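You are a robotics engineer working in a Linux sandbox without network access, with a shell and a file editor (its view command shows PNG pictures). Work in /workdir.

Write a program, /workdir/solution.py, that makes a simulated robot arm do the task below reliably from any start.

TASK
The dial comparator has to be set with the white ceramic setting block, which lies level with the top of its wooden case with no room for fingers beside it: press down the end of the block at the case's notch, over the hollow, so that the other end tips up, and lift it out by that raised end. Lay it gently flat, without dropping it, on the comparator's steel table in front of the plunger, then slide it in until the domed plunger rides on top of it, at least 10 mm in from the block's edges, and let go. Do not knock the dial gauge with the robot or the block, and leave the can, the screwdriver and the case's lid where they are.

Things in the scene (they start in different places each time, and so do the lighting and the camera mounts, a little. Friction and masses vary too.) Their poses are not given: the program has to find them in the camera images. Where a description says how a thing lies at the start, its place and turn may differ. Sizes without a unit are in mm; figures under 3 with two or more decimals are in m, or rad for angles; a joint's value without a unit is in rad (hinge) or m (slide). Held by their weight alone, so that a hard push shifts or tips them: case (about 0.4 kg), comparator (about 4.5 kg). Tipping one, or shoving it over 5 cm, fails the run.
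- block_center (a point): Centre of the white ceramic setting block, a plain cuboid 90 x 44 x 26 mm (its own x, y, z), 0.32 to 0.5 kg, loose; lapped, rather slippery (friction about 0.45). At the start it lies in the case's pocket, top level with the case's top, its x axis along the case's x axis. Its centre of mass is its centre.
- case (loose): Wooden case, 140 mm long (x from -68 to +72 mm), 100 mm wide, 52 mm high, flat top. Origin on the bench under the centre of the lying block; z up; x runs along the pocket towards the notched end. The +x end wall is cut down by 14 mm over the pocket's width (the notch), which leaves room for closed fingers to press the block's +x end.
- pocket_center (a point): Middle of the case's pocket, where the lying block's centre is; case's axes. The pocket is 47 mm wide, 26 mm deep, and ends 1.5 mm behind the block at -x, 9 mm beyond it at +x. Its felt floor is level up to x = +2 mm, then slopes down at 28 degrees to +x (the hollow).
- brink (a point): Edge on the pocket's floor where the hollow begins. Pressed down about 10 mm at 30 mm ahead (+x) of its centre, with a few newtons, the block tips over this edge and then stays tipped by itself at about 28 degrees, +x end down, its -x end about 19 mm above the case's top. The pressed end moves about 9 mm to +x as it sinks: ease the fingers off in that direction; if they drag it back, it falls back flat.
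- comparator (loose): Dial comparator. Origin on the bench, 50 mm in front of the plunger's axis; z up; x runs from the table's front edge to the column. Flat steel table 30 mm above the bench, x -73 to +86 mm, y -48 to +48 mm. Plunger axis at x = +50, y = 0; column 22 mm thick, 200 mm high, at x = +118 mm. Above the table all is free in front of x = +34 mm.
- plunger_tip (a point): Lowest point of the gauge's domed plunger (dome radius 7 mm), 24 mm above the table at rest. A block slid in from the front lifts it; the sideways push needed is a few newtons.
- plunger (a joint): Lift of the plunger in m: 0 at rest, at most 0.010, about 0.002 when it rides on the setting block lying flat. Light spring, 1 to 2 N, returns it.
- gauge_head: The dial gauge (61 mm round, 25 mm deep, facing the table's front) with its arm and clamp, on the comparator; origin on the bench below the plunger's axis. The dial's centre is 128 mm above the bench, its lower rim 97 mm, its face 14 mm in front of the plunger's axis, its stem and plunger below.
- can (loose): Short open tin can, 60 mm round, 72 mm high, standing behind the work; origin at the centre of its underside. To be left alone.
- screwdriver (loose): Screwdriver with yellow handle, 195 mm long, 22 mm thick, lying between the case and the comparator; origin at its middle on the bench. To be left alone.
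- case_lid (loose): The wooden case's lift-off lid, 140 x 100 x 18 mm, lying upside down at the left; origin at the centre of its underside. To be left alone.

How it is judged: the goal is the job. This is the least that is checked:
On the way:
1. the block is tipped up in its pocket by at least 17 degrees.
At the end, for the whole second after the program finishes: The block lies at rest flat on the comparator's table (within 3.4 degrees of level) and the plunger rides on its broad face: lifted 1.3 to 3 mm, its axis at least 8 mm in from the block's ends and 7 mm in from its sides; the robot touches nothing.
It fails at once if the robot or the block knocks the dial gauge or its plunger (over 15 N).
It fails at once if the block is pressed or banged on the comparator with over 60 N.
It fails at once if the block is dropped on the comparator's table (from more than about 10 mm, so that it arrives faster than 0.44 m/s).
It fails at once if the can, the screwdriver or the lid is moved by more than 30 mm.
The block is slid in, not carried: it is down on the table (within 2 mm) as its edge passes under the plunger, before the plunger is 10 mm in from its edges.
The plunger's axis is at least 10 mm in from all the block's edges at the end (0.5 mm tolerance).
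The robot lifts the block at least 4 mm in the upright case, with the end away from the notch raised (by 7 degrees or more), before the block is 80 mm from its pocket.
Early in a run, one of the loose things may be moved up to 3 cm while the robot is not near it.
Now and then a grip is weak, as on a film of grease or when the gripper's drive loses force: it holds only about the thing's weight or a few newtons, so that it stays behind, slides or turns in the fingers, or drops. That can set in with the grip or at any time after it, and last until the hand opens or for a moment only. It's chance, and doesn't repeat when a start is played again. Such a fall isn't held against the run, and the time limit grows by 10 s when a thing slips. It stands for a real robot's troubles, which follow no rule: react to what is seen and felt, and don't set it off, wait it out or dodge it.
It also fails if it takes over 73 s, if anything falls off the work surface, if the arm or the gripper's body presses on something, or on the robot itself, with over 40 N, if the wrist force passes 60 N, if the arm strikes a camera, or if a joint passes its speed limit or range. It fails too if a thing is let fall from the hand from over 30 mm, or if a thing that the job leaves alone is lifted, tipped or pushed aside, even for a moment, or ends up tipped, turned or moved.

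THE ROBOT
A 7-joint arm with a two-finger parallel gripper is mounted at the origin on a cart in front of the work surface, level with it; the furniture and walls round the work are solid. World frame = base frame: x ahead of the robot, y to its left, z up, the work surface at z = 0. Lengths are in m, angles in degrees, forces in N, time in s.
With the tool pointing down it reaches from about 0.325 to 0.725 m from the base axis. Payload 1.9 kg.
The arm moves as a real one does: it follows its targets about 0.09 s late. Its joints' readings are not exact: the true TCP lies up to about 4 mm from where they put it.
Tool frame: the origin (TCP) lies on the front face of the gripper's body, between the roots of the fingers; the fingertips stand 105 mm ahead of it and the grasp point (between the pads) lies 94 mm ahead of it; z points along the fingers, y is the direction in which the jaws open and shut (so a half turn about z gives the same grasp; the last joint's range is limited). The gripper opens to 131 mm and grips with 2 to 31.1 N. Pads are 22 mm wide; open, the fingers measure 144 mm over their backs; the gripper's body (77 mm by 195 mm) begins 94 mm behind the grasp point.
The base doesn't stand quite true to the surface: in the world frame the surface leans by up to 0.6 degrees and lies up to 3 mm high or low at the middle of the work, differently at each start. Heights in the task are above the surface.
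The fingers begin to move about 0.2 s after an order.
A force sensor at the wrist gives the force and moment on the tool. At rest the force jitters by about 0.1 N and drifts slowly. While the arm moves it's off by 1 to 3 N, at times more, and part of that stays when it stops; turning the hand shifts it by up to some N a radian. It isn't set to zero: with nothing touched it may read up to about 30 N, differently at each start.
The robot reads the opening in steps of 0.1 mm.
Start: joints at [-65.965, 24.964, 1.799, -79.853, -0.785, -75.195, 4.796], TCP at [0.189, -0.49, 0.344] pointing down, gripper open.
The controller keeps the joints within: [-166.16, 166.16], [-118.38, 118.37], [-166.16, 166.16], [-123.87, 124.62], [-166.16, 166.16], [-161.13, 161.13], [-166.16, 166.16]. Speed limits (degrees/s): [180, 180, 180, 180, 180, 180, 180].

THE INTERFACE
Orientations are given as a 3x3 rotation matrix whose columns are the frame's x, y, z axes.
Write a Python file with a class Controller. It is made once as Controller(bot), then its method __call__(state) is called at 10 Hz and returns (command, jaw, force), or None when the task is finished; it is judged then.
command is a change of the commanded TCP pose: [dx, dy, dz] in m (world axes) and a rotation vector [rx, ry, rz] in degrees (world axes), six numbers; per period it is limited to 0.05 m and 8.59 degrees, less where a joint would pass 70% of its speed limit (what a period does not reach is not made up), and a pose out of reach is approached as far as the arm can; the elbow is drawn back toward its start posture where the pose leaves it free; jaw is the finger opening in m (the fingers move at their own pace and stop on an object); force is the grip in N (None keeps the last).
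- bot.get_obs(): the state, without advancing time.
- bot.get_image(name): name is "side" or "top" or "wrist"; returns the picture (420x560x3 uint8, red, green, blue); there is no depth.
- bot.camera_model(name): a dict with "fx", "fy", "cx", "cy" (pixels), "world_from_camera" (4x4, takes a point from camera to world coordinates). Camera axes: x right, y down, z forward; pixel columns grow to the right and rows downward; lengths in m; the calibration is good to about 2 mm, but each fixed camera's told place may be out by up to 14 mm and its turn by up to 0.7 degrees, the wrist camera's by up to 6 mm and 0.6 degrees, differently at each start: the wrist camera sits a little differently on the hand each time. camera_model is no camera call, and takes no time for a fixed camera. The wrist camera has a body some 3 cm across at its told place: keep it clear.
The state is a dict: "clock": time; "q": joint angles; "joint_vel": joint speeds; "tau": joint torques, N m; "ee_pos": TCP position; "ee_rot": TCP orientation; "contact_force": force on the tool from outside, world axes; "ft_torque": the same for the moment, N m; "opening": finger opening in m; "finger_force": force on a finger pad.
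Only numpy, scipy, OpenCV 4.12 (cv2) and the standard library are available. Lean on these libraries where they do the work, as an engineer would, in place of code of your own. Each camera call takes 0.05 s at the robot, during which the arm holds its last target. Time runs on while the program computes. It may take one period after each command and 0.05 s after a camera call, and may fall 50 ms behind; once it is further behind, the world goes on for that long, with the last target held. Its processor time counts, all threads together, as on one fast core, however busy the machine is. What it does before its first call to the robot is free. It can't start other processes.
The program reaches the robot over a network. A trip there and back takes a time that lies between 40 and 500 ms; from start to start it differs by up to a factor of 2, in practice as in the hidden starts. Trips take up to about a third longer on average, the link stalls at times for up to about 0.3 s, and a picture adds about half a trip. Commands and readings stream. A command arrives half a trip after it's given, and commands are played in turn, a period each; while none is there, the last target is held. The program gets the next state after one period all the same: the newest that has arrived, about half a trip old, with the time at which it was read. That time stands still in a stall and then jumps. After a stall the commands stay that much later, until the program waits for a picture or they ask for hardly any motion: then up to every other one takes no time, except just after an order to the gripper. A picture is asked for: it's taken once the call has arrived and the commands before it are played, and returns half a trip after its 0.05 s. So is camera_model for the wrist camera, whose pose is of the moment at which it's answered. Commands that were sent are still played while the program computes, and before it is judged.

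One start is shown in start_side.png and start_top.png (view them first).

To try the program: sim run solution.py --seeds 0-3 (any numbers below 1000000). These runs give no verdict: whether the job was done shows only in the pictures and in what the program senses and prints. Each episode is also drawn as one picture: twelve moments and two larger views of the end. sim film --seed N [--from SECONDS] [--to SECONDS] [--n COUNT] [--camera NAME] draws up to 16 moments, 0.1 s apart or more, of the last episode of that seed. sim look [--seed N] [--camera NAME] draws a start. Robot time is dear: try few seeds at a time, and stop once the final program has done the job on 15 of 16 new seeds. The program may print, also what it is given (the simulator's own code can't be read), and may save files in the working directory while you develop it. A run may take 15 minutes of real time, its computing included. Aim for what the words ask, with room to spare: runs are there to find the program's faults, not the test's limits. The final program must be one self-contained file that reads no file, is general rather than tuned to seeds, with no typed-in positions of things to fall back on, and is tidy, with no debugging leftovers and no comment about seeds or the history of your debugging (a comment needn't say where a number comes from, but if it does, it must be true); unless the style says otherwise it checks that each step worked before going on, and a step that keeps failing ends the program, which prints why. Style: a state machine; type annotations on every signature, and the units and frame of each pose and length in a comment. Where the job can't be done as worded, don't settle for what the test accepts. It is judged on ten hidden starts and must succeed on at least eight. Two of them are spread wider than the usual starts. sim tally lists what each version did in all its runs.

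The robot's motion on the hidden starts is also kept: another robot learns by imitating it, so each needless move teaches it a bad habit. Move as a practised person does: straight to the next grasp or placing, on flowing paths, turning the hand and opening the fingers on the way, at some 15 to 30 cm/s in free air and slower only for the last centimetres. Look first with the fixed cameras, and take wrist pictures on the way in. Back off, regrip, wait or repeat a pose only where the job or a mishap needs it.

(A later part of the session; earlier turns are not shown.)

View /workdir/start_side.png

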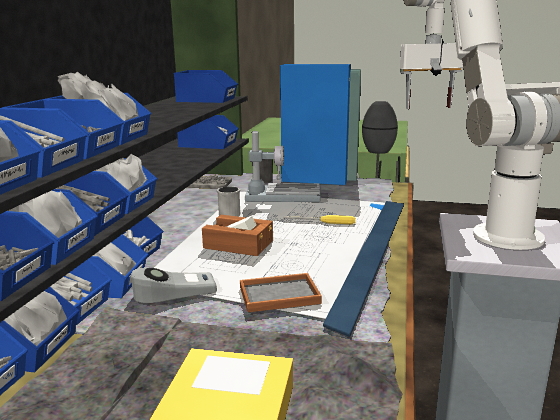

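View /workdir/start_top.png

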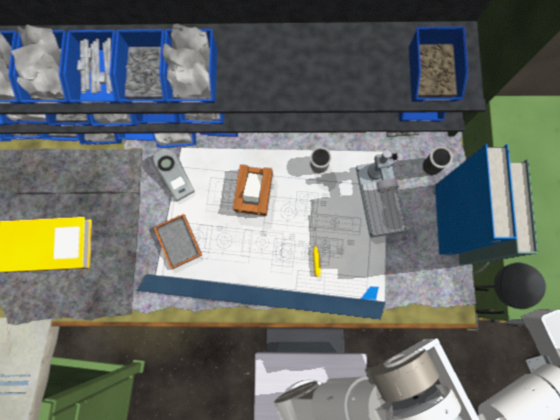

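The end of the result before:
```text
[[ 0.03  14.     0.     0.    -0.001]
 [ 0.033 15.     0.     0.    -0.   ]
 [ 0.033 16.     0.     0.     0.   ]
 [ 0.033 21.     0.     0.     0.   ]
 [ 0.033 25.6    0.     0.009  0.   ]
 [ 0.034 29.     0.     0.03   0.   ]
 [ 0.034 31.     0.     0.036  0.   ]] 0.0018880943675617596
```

```bash
cd /workdir; awk 'length>120{print FILENAME": "FNR": "length}' solution.py; wc -l solution.py; sed -n '/^# -* the job/,$p' solution.py
```

```text
solution.py: 96: 121
solution.py: 280: 121
solution.py: 452: 131
solution.py: 1149: 126
1217 solution.py
# ---------------------------------------------------------------- the job
SHOULDER = np.array([0.0, 0.0, 0.282])  # m, world
WRIST = np.array([0.0, 0.0, 0.339])  # m, hand frame
WRIST_RANGE = (0.385, 0.745)  # m from the shoulder: what the elbow spans with ease
CAMERA_MAX_X = 0.745  # m, world: the shelves begin just beyond
BINDER_CORNER = (0.43, -0.378)  # m, world: the tall binder stands at greater x and lesser y than this
BODY = np.array([(x, y, z) for x in (-0.039, 0, 0.039) for y in np.linspace(-0.098, 0.098, 9)
                 for z in (0.105, 0.18)])  # m, hand frame: points on the gripper's body
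PAD_HALF = 0.011  # m, along hand x
JAW_READY = 0.070  # m
JAW_NARROW = 0.055  # m
JAW_WIDE = 0.125  # m
JAW_GRIP = 0.028  # m: less than the block's width, so the jaws close further if it is lost
FIRM_GRIP = 31.0  # N
SWIVEL_GRIP = 12.0  # N: lets the block turn between the pads
BLOCK_WEIGHT = 4.0  # N, middle of its range
NOSE_DOWN = 2.0  # degrees: the block lands leading end first, then settles flat
LEAST_LEAN = -3.0  # degrees of hand pitch at the table: keeps the gripper's body off the gauge
LANDING_X = 0.024  # m, comparator frame: the block's leading end when it is laid down
FINAL_X = PLUNGER_X + 0.022  # m, comparator frame: the block's leading end at the finish
MARGINS = (0.015, 0.012)  # m from the plunger's axis to the block's ends and sides that the final check demands
MAX_VISITS = 6
TIME_LIMIT = 70.0  # s


class State(Enum):
    SURVEY = auto()
    INSPECT_CASE = auto()
    PRESS = auto()
    GRASP = auto()
    CARRY = auto()
    INSPECT_TABLE = auto()
    LAY = auto()
    SLIDE = auto()
    RELEASE = auto()
    FIND_BLOCK = auto()
    TOPPLE = auto()
    PICK = auto()
    DONE = auto()


class GiveUp(Exception):
    """A step failed and there is no way on."""


def strain(hand: Array) -> float:
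    """How far (m) a hand pose (m, world) is from what the arm reaches with ease."""
    span = np.linalg.norm(apply(hand, WRIST) - SHOULDER)
    return float(max(WRIST_RANGE[0] - span, span - WRIST_RANGE[1], 0.0))


def intrusion(hand: Array) -> float:
    """How far (m) a hand pose (m, world) must move to the left for the gripper's body to clear the binder."""
    x, y, _ = apply(hand, BODY).T
    return float(np.max(BINDER_CORNER[1] - y, where=x > BINDER_CORNER[0], initial=0.0))


def off_binder(hand: Array) -> Array:
    """The hand pose (m, world) moved just clear of the binder."""
    return pose((0, intrusion(hand), 0)) @ hand


def within(frame: Array, points: Array, low: Sequence[float], high: Sequence[float]) -> Array:
    """Which points (m, world) lie between `low` and `high` (m, in `frame`; x, y and, if given, z)."""
    local = apply(inv(frame), points)[..., :len(low)]
    return np.all((local > low) & (local < high), axis=-1)


def raised(frame: Array, height: float) -> Array:
    """`frame` (m, world) moved up by `height` m."""
    return pose((0, 0, height)) @ frame


class Controller:
    """State machine. Each state is a generator that yields commands and returns the next state."""

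    def __init__(self, bot: Any) -> None:
        self.arm = Arm(bot)
        self.case = np.eye(4)  # m, world
        self.comparator = np.eye(4)  # m, world
        self.block = np.eye(4)  # m, world: where the block was last seen lying
        self.held = np.eye(4)  # m, hand frame: the block while it is gripped
        self.top_error: Optional[Array] = None  # m, world: what to add to the top camera's places
        self.comparator_seen = False  # by the wrist camera
        self.view: Optional[View] = None  # the wrist picture in which the block was last found
        self.missed: list[Array] = []  # m, world: fingertip places at which a pick failed
        self.free_force = 0.0  # N, world z: the reading with nothing in the hand or touching it
        self.visits = dict.fromkeys(State, 0)
        self.steps = self.run()

    def __call__(self, state: dict[str, Any]) -> Optional[tuple[Array, float, float]]:
        self.arm.state = state
        command = next(self.steps, None)
        return None if command is None else (command, self.arm.jaw, self.arm.grip)

    def run(self) -> Steps:
        state = State.SURVEY
        try:
            while state is not State.DONE:
                self.visits[state] += 1
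                if self.visits[state] > MAX_VISITS:
                    raise GiveUp("this step keeps failing")
                if self.arm.state["clock"] > TIME_LIMIT:
                    raise GiveUp("out of time")
                state = yield from getattr(self, state.name.lower())()
        except GiveUp as reason:
            self.say(f"stopped in {state.name}: {reason}")

    def say(self, text: str) -> None:
        print(f"{self.arm.state['clock']:5.1f} s  {text}")

    # ------------------------------------------------------------ shared steps and tests
    def lost(self) -> bool:
        return self.arm.state["opening"] < 2 * BLOCK_HALF[1] - 0.006

    def bench(self) -> float:
        """Height (m, world) of the work surface."""
        return (self.case[2, 3] + self.comparator[2, 3]) / 2

    def floors(self, points: Array) -> Array:
        """Height (m, world) of the case, the comparator's table or the bench under points (m, world)."""
        on_case = within(self.case, points, CASE_LOW[:2], CASE_HIGH[:2])
        on_table = within(self.comparator, points, (FOOT_X[0], -FOOT_HALF_Y), (FOOT_X[1], FOOT_HALF_Y))
        tops = [self.case[2, 3] + CASE_HIGH[2], self.comparator[2, 3] + TABLE_Z]
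        return np.select([on_case, on_table], tops, self.bench())

    def flat_on_table(self, block: Array) -> bool:
        """Whether a block at `block` (m, world) lies on its broad face on the comparator's table."""
        over = within(self.comparator, block[:3, 3], (TABLE_X[0], -TABLE_HALF_Y, TABLE_Z),
                      (TABLE_X[1], TABLE_HALF_Y, TABLE_Z + 0.02))
        return bool(over and abs(block[2, 2]) > 0.99)

    def laying_pitch(self, wanted: float) -> float:
        """The hand's pitch (degrees) nearest to `wanted` that leans away from the gauge and is within reach."""
        for pitch in np.arange(np.clip(wanted, -30, LEAST_LEAN), LEAST_LEAN, 1.0):
            if strain(self.comparator @ pose((-0.055, 0, 0.045), pitch=pitch)) == 0:
                return float(pitch)
        return LEAST_LEAN

    def track(self) -> Array:
        """Frame (m, world) along whose x axis the block is slid: the comparator's, unless the binder is too near."""
        for aside, yaw in ((0, 0), (0.003, 0), (0.006, 0), (0.006, -7), (0.006, -14), (0.006, -21), (0.006, -28)):
            track = self.comparator @ pose((PLUNGER_X, 0, 0), yaw) @ pose((-PLUNGER_X, aside, 0))
            if not any(intrusion(track @ pose((x, 0, 0.045), pitch=-10)) for x in (-0.055, -0.03, -0.005)):
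                break
        return track

    def close_on(self, block: Array, meanwhile: Optional[Callable[[], None]] = None) -> Steps:
        """Grip the block at `block` (m, world); returns whether the jaws stopped at its width."""
        arm = self.arm
        arm.jaw, arm.grip = JAW_GRIP, FIRM_GRIP
        yield HOLD
        if meanwhile is not None:
            meanwhile()
        for _ in range(15):
            yield HOLD
            if self.lost() or (arm.state["finger_force"] > 0.7 * FIRM_GRIP and arm.state["opening"] < 0.046):
                break
        seen = inv(arm.hand) @ block
        self.held = pose((seen[0, 3], 0, seen[2, 3]), pitch=pitch_of(seen))
        return abs(arm.state["opening"] - 2 * BLOCK_HALF[1]) < 0.003

    def open_to(self, jaw: float) -> Steps:
        """Open to `jaw` m, and wait until the pads are off the block."""
        self.arm.jaw = jaw
        for _ in range(10):
            yield HOLD
            if self.arm.state["opening"] > 2 * BLOCK_HALF[1] + 0.003:
                return

    def locate_comparator(self, view: View, half: float, swing: float) -> bool:
        """Update the comparator from a wrist picture, searching `half` m and `swing` degrees either way."""
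        yaws = yaw_of(self.comparator) + np.arange(-swing, swing + 0.1, 1.5)
        found, value = find_comparator(view, self.comparator[:3, 3], (half, half), yaws, 0.001)
        found, share = refine_comparator(view, found)
        if value < 0.6 or share < 0.5:
            return False
        self.comparator, self.comparator_seen = found, True
        return True

    def recheck_comparator(self) -> None:
        """See with the top camera whether the comparator has been moved since the survey."""
        if not self.comparator_seen:
            yaws = yaw_of(self.comparator) + np.arange(-15, 16, 3)
            centre = (self.comparator[:3, 3] - self.top_error) * [1, 1, 0]
            found, value = find_comparator(self.arm.look_fixed("top"), centre, (0.045, 0.045), yaws, 0.003)
            if value > 1.1:
                self.comparator = pose(self.top_error) @ found

    # ------------------------------------------------------------ states
    def survey(self) -> Steps:
        """Find the case and the comparator from above, and place the wrist camera by the pads it sees."""
        arm = self.arm
        top = arm.look_fixed("top")
        case = find_case(top, WORK_CENTRE, WORK_HALF, np.arange(-70, 71, 10))
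        comparator, value = find_comparator(top, WORK_CENTRE, WORK_HALF, np.arange(-68, 69, 4), 0.003)
        if case is None or value < 0.8:
            self.say("the top camera doesn't show both the case and the comparator")
            yield HOLD
            return State.SURVEY
        self.case, self.comparator = pose(case[:3, 3] * [1, 1, 0], yaw_of(case)), comparator
        wrist = arm.look_wrist()
        wrist.clear[:] = 1
        mount, share = calibrate_mount(wrist, arm.tool, arm.state["opening"])
        if share > 0.45:
            arm.mount = mount
        return State.INSPECT_CASE

    def inspect_case(self) -> Steps:
        """Come in above the case, and see exactly where it is and whether the block is level or tipped."""
        arm = self.arm
        arm.jaw = JAW_READY
        here = arm.target[:3, 3]
        above = self.case @ pose((-0.022, 0, 0.14), pitch=-3)
        above[1, 3] += intrusion(pose((0.03, -0.02, 0)) @ above)  # allowing for the top camera's error
        if self.visits[State.INSPECT_CASE] == 1:  # round the binder's corner, and over the comparator's column
            via = [here + (0.05, 0.26, 0.06), np.array([above[0, 3] - 0.1, max(above[1, 3], -0.17), 0.26])]
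        else:
            far = np.linalg.norm(here[:2] - above[:2, 3]) > 0.1
            via = [np.r_[place[:2], 0.24 if far else 0.14] for place in (here, here, above[:3, 3])]
        yield from arm.glide(above, via, turn=(0, 0.85))
        yield from arm.settle()
        view = arm.look_wrist()
        case = find_case(view, self.case[:3, 3], (0.06, 0.06), yaw_of(self.case) + np.arange(-18, 19, 6))
        if case is None:
            yield from arm.glide(raised(above, 0.10))
            yield from arm.settle()
            view = arm.look_wrist()
            case = find_case(view, self.case[:3, 3], (0.12, 0.12), np.arange(-70, 71, 10))
        if case is None:
            raise GiveUp("the wrist camera doesn't show the case")
        if self.top_error is None:
            # A large difference means that the case was moved, and says little about the camera.
            error = case[:3, 3] - self.case[:3, 3]
            self.top_error = np.r_[np.clip(error[:2], -0.015, 0.015), error[2]]
            self.comparator = pose(self.top_error) @ self.comparator
        self.case = case
        block, share = block_in_case(view, case)
        if share < 0.4:
            self.say("the block isn't seated in its pocket")
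            return State.FIND_BLOCK
        self.block = case @ block
        tilt = pitch_of(block)
        if tilt < (17 if self.visits[State.PRESS] < 2 else 10):
            self.say(f"the block is tilted {tilt:.0f} degrees: pressing its end")
            return State.PRESS
        self.say("the block is tipped up" if self.visits[State.PRESS] else "the block is tipped up already: no press")
        return State.GRASP

    def press(self) -> Steps:
        """With closed fingers, follow the notch end of the block down and forward until it tips over the brink."""
        arm = self.arm
        arm.jaw = 0.0
        contact = np.array([0.028, 0.0, BLOCK_HALF[2]])  # m, block frame: under the fingertips' rear edge
        start = pitch_of(inv(self.case) @ self.block)
        slide, end = (0.0, 22) if start < 3 else (0.01, HOLLOW_SLOPE + 4)  # a wedged block has to be pushed all the way
        arc = [self.case @ pose(apply(block_in_pocket(tilt, slide), contact) + (PAD_HALF, 0, 0))
               for tilt in np.arange(start, end, 2.5)]
        ready = raised(arc[0], 0.004)
        blocked = arm.pushed(15)
        if (yield from arm.glide(ready, [ready[:3, 3] + (0, 0, 0.04)], 0.15, arrive=0.02, stop=blocked)):
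            for frame in [raised(arc[0], 0.002), *arc]:
                if blocked():
                    break
                yield arm.step(frame)
        yield from arm.glide(arm.target @ pose((0.005, 0, 0.025)), speed=0.08, arrive=0.08)
        return State.INSPECT_CASE

    def grasp(self) -> Steps:
        """Pinch the raised end, with the fingertips just above the case's top."""
        arm = self.arm
        peak = apply(inv(self.case) @ self.block, BLOCK_HALF * [-1, 0, 1])  # m, case frame: the raised edge

        def grip_at(pitch: float) -> Array:
            height = CASE_HIGH[2] + PAD_HALF * abs(np.sin(np.radians(pitch))) + 0.001
            return self.case @ pose((peak[0] + 0.004, 0, height), pitch=pitch)

        def cost(pitch: float) -> float:
            """Shares the block's tilt between this pose and the one at the table, so that both are in reach."""
            at_table = pitch - HOLLOW_SLOPE + NOSE_DOWN
            camera_x = (grip_at(pitch) @ TOOL_IN_HAND @ arm.mount)[0, 3]
            return (3000 * (strain(grip_at(pitch)) + max(camera_x - CAMERA_MAX_X, 0))
                    + 3 * abs(self.laying_pitch(at_table) - at_table) + abs(pitch - 12))

        goal = grip_at(min(range(-6, 22, 2), key=cost))
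        aside = min(intrusion(goal), 0.028)  # m: gripped off centre, the block draws its case clear of the binder
        goal, arm.jaw = goal @ pose((0, aside, 0)), JAW_READY + 2 * aside
        blocked = arm.pushed(12)
        if not (yield from arm.glide(goal, [goal[:3, 3] + (0, 0, 0.05)] * 2, 0.2, turn=(0, 0.75), stop=blocked)):
            self.say("the fingers met something on the way down")
            return State.INSPECT_CASE
        if (yield from self.close_on(self.block, self.recheck_comparator)):
            return State.CARRY
        self.say("the fingers missed the block")
        yield from self.open_to(JAW_READY)
        return State.INSPECT_CASE

    def plan_carry(self) -> list[Array]:
        """Hand poses (m, world) up, across and in from the side, bowed towards the robot if the gauge is in the way."""
        start = self.arm.target[:3, 3]
        side = np.clip(apply(inv(self.comparator), start)[1] / 0.08, -1, 1)
        pitch = self.laying_pitch(NOSE_DOWN - pitch_of(self.held))
        load = apply(self.held, BLOCK_EDGES[0])  # m, hand frame
        height = max(0.125, 0.085 - apply(pose(pitch=pitch), load)[:, 2].min())
        goal = off_binder(self.comparator @ pose((-0.078, np.copysign(0.06, side), height), pitch=pitch))
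        lift = np.r_[start[:2], height + 0.03]
        entry = apply(self.comparator, (-0.078, 0.15 * side, height + 0.01))
        climb = lift[2] - start[2]
        turn_from = 0.6 * climb / (climb + np.linalg.norm(goal[:2, 3] - start[:2]))
        for bow in (0.0, 0.1, 0.2, 0.3):
            back = [np.r_[max(start[0] - bow, 0.33), lift[1:]]] * 2 if bow else []
            path = self.arm.path(goal, [lift, lift, lift, *back, entry], 0.25, 0.0, (turn_from, 1))
            passing = np.array([apply(inv(self.comparator) @ hand, load) for hand in path if hand[2, 3] > 0.1])
            gaps = np.maximum(GAUGE_LOW - passing, passing - GAUGE_HIGH)[..., :2].clip(0)
            if np.linalg.norm(gaps, axis=-1).min() > 0.027:
                break
        return path

    def carry(self) -> Steps:
        """Lift the block straight out and bring it to the table's front, levelling it on the way."""
        arm = self.arm
        blocked = arm.pushed(22)
        arrived = yield from arm.follow(self.plan_carry(), lambda: self.lost() or blocked())
        if arrived:
            yield from arm.settle()
        if self.lost():
            self.say("the block has left the fingers")
            near_case = np.linalg.norm(arm.hand[:2, 3] - self.case[:2, 3]) < 0.05
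            return State.INSPECT_CASE if near_case else State.FIND_BLOCK
        if not arrived:
            self.say("the block caught on something")
            yield from arm.glide(raised(arm.hand, 0.02))
            return State.CARRY
        return State.INSPECT_TABLE

    def inspect_table(self) -> Steps:
        """See how the block sits in the fingers and exactly where the table is."""
        arm = self.arm
        view = arm.look_wrist()
        held, rating = block_in_hand(view, arm.hand, self.held)
        turned = pitch_of(held) - pitch_of(self.held)
        if rating > 0.25 and (abs(turned) > 4.5 or np.linalg.norm(held[:3, 3] - self.held[:3, 3]) > 0.005):
            self.say(f"the block has shifted in the fingers, turning {turned:.0f} degrees")
            self.held = pose((held[0, 3], 0, held[2, 3]), pitch=pitch_of(held))
        view.hide(apply(arm.hand @ self.held, corners(-BLOCK_HALF, BLOCK_HALF)), 5)
        if self.lost():
            return State.FIND_BLOCK
        if self.locate_comparator(view, 0.055, 6) or self.locate_comparator(view, 0.09, 21):
            return State.LAY
        self.say("the wrist camera doesn't show the table: looking from further back")
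        yield from arm.glide(pose(self.comparator[:3, :3] @ (-0.015, 0, 0.03)) @ arm.target)
        yield from arm.settle()
        return State.INSPECT_TABLE

    def lay(self) -> Steps:
        """Set the leading end down short of the plunger, and lower the rest about it until the table bears it."""
        arm = self.arm
        pitch = self.laying_pitch(NOSE_DOWN - pitch_of(self.held))
        slope = pitch + pitch_of(self.held)  # degrees by which the block still hangs down
        track = self.track()
        nose = BLOCK_HALF * [1, 0, -1]  # m, block frame: its leading lower edge
        pinch = apply(inv(self.held), PINCH)  # m, block frame
        landing = (LANDING_X - 2 * BLOCK_HALF[2] * np.sin(np.radians(max(slope - NOSE_DOWN, 0))), 0, TABLE_Z)

        def hand_at(tilt: float) -> Array:
            place = apply(pose(landing, pitch=tilt) @ pose(-nose), pinch)
            return track @ pose(place, pitch=pitch) @ pose(-PINCH)

        ready = raised(hand_at(max(slope, 0)), 0.005)
        self.free_force = arm.force[2] + BLOCK_WEIGHT
        knocked = arm.pushed(10)
        via = [np.r_[ready[:2, 3], (ready[2, 3] + arm.target[2, 3]) / 2]]
        arrived = yield from arm.glide(ready, via, 0.16, turn=(0, 0.7), stop=lambda: self.lost() or knocked())
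        yield HOLD
        if self.lost():
            self.say("the block has left the fingers")
            return State.FIND_BLOCK
        if not arrived:
            self.say("the block touched down too early")
            return State.CARRY
        steep = slope > 12
        if abs(slope - NOSE_DOWN) > 3:
            arm.grip = SWIVEL_GRIP
        if steep:
            yield from arm.glide(hand_at(slope), speed=0.03)
            for tilt in np.arange(slope, 8, -3.0):
                yield arm.step(raised(hand_at(tilt), np.clip((arm.force[2] - self.free_force - 4) / 3000, 0, 0.006)))
        flat = hand_at(0)
        way = np.linalg.norm(flat[:3, 3] - arm.target[:3, 3])
        down = [arm.target + (flat - arm.target) * share for share in np.linspace(0, 1, int(way / 0.0015) + 2)[1:]]
        down += [raised(flat, -depth) for depth in np.arange(0.001, 0.014, 0.001)]
        borne = yield from arm.creep(down, lambda: self.lost() or arm.force[2] - self.free_force > 6)
        if self.lost():
            self.say("the block has left the fingers")
            return State.FIND_BLOCK
        if not borne:
            self.say("the table wasn't felt")
            return State.CARRY
        self.held = inv(flat) @ track @ pose(landing) @ pose(-nose)
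        return State.RELEASE if steep else State.SLIDE

    def slide(self) -> Steps:
        """Slide the block in under the plunger, keeping it lightly on the table."""
        arm, track = self.arm, self.track()
        block = inv(track) @ arm.target @ self.held  # m, track frame
        arm.grip = FIRM_GRIP
        ends = [FINAL_X]
        if abs(block[1, 3]) > 0.006 or abs(yaw_of(block)) > 12:
            ends.insert(0, LANDING_X)
        blocked = arm.pushed(25)
        for end in ends:
            block = inv(track) @ arm.target @ self.held
            move = pose((end - BLOCK_HALF[0], 0, 0)) @ inv(pose(block[:3, 3] * [1, 1, 0], yaw_of(block)))
            goal = move @ inv(track) @ arm.target  # m, track frame
            goal[0, 3] -= max(apply(goal, (0.039, 0, FINGER_LENGTH))[0] - (GAUGE_LOW[0] - 0.004), 0)
            lift = 0.0  # m
            for frame in arm.path(track @ goal, (), 0.035 if end == FINAL_X else 0.07, 0.0, (0, 1)):
                if self.lost() or blocked():
                    self.say("the slide was interrupted")
                    return State.RELEASE
                lift += np.clip((arm.force[2] - self.free_force - 2.5) * 4e-5, -0.0002, 0.0005)
                yield arm.step(raised(frame, min(lift, 0.004)))
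        return State.RELEASE

    def release(self) -> Steps:
        """Let go, draw back, and check that the plunger stands well within the block's face."""
        arm, track = self.arm, self.track()
        yield from self.open_to(JAW_READY + 0.01)
        hand = inv(track) @ arm.target  # m, track frame
        hand[:3, 3] = (min(hand[0, 3], -0.04), hand[1, 3], 0.10)
        yield from arm.glide(track @ hand, speed=0.2)
        yield from arm.settle()
        view = arm.look_wrist()
        view.hide(apply(self.comparator, corners(GAUGE_LOW, GAUGE_HIGH)))
        places = shifts(np.arange(-0.06, 0.05, 0.002), np.arange(-0.006, 0.007, 0.0015), [TABLE_Z + BLOCK_HALF[2]])
        block, rating = fit_block([view], track @ places, (0.003, 0.003, 0.001, 0.1, 0.1, 3))
        if rating < 0.3 or not self.flat_on_table(block):
            self.say("the block isn't seen lying in line on the table")
            return State.FIND_BLOCK
        plunger = apply(inv(block) @ self.comparator, (PLUNGER_X, 0, TABLE_Z))  # m, block frame
        margins = BLOCK_HALF[:2] - np.abs(plunger[:2])
        if np.all(margins >= MARGINS):
            self.say(f"done: the plunger is {margins[0] * 1e3:.0f} mm in from the block's end "
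                     f"and {margins[1] * 1e3:.0f} mm from its side")
            return State.DONE
        self.say("the block is short of its place: gripping it afresh")
        self.block, self.view = block, view
        return State.PICK

    def find_block(self) -> Steps:
        """Look for a fallen block from two places; if it isn't near, add a look from higher up."""
        arm = self.arm
        here = arm.target[:3, 3]
        if here[2] < 0.06:  # clear of low things before the jaws open wide
            yield from arm.glide(raised(arm.target, 0.04), arrive=0.2)
        arm.jaw = JAW_WIDE
        inward = -np.sign(here[1])
        views = []
        for aside, height, half, least in ((0.0, 0.17, None, None), (0.06, 0.20, 0.14, 0.32), (0.0, 0.29, 0.24, 0.25)):
            place = np.array([min(here[0], 0.62), here[1] + inward * aside, height])
            yield from arm.glide(off_binder(pose(place, 0, -6)), [np.r_[arm.target[:2, 3], height]], 0.2)
            yield from arm.settle()
            views.append(arm.look_wrist())
            views[-1].hide(apply(self.comparator, corners(GAUGE_LOW, GAUGE_HIGH)), 8)
            if half is None:
                continue
            areas = [(np.r_[here[:2] + (0.02, 0), self.bench()], (0.8 * half, half))]
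            areas += [(apply(thing, (0, 0, top)), (0.08, 0.07))
                      for thing, top in ((self.comparator, TABLE_Z), (self.case, CASE_HIGH[2]))
                      if np.linalg.norm(thing[:2, 3] - here[:2]) < half + 0.04]
            block, rating = loose_block(views[-2:], areas, self.floors)
            if np.linalg.norm(self.case[:2, 3] - here[:2]) < half:
                block, rating = max((block, rating), reared_block(views[-2:], self.case), key=lambda fit: fit[1])
            if rating > least:
                self.block, self.view = block, views[-1]
                in_pocket = within(self.case, block[:3, 3], (-0.02, -0.01, 0), (0.02, 0.01, 0.046)) and abs(block[2, 2]) > 0.8
                if in_pocket and self.visits[State.INSPECT_CASE] < 4:
                    return State.INSPECT_CASE
                return State.TOPPLE if abs(block[2, 1]) > 0.7 else State.PICK
        self.say("the block isn't in sight: looking in the case")
        return State.INSPECT_CASE

    def crowding(self, hand: Array, jaw: float) -> float:
        """How badly (m) fingers at `hand` (m, world), `jaw` m apart, or the hand's body would run into things."""
        tips = apply(hand, [(x, side * y, 0) for x in (-0.014, 0, 0.014) for side in (-1, 1)
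                            for y in np.linspace(min(jaw / 2, BLOCK_HALF[1]), jaw / 2 + 0.011, 3)])
        pixels = self.view.project(np.c_[tips[:, :2], np.full(len(tips), self.bench() + 0.015)])
        coloured = sample(self.view.coloured, pixels[None])[0] > 0.5  # the lid's rim or the screwdriver's handle
        depth = np.maximum(self.floors(tips), self.bench() + 0.026 * coloured) + 0.002 - tips[:, 2]
        parts = apply(hand, [*BODY, *itertools.product([0], (-jaw / 2, jaw / 2), (0.03, 0.07))])
        gauge = within(self.comparator, parts, GAUGE_LOW - (0.003, 0.005, 0.04), GAUGE_HIGH + (0, 0.005, 0.005))
        return float(max(depth.max(), 0) + 0.05 * gauge.any() + intrusion(hand))

    def topple(self) -> Steps:
        """Tip a block that stands on its narrow side onto its broad face, pushing near its top."""
        arm = self.arm
        heading = np.degrees(np.arctan2(self.block[1, 2], self.block[0, 2]))
        top = self.block[:3, 3] + (0, 0, BLOCK_HALF[1] - 0.007)
        ways = [pose(top, heading + turn) for turn in (0, 180)]  # m, world: x along the push

        def fingers(way: Array, x: float) -> Array:
            """Hand pose (m, world) `x` m along the push, turned no more than a quarter turn from straight ahead."""
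            return way @ pose((x, 0, 0), 180 * (way[0, 0] < 0))

        way = min(ways, key=lambda w: self.crowding(fingers(w, -0.034), 0) + self.crowding(
            raised(fingers(w, 0.04), -0.025), 0.06))
        arm.jaw = 0.0
        start, blocked = fingers(way, -0.034), arm.pushed(10)
        if (yield from arm.glide(start, [start[:3, 3] + (0, 0, 0.09)] * 2, 0.2, turn=(0, 0.7), stop=blocked)):
            yield from arm.glide(fingers(way, 0.008), speed=0.05, stop=blocked)
        return State.FIND_BLOCK

    def pick(self) -> Steps:
        """Grip the block where it lies, across its width and near the end that will trail."""
        arm = self.arm
        options = []
        flips = [self.block @ pose((0, 0, 0), *flip) for flip in ((0, 0, 0), (180, 0, 0), (0, 180, 0), (0, 0, 180))]
        for block, x, rise, lean, jaw in itertools.product([flip for flip in flips if -40 < pitch_of(flip) < 105],
                                                           (-0.031, -0.037, -0.02, -0.005), (0.005, 0.011), (10, 3),
                                                           (JAW_READY, JAW_NARROW)):
            slope = pitch_of(block)
            turn = np.clip(slope - lean, -15, 10) - slope
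            hand = block @ pose((x, 0, rise * np.cos(np.radians(slope))), pitch=turn) @ pose(-PINCH)
            swing = abs(yaw_of(inv(self.comparator) @ block))
            unhandy = (0.1 * abs(x + 0.031) + 0.2 * rise - 1e-4 * lean - 0.02 * jaw + 1e-4 * max(-slope, 0)
                       + 5e-5 * swing + 0.002 * max(abs(yaw_of(block)) - 125, 0))
            unhandy += 0.01 * sum(np.linalg.norm(hand[:3, 3] - place) < 0.008 for place in self.missed)
            options.append((self.crowding(hand, jaw) + 0.5 * strain(hand) + unhandy, hand, block, jaw))
        _, goal, block, jaw = min(options, key=lambda option: option[0])
        if self.crowding(goal, jaw) > 0.02:
            self.say("there seems to be no room for the fingers where the block lies")
            return State.FIND_BLOCK
        arm.jaw = jaw
        rise = max(0.7 * (arm.target[2, 3] - goal[2, 3]), 0.04)
        last = [goal @ pose((0, 0, above)) for above in np.linspace(0.016, 0, 9)]
        self.free_force = arm.force[2]
        blocked = arm.pushed(7)
        if ((yield from arm.glide(last[0], [apply(goal, (0, 0, rise))] * 3, 0.18, turn=(0, 0.7), stop=blocked))
                and not (yield from arm.creep(last, blocked)) and (yield from self.close_on(block))):
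            return State.SLIDE if self.flat_on_table(block) else State.CARRY
        self.say("the fingers met something, or missed the block")
        self.missed.append(goal[:3, 3])
        yield from self.open_to(jaw)
        return State.FIND_BLOCK
```

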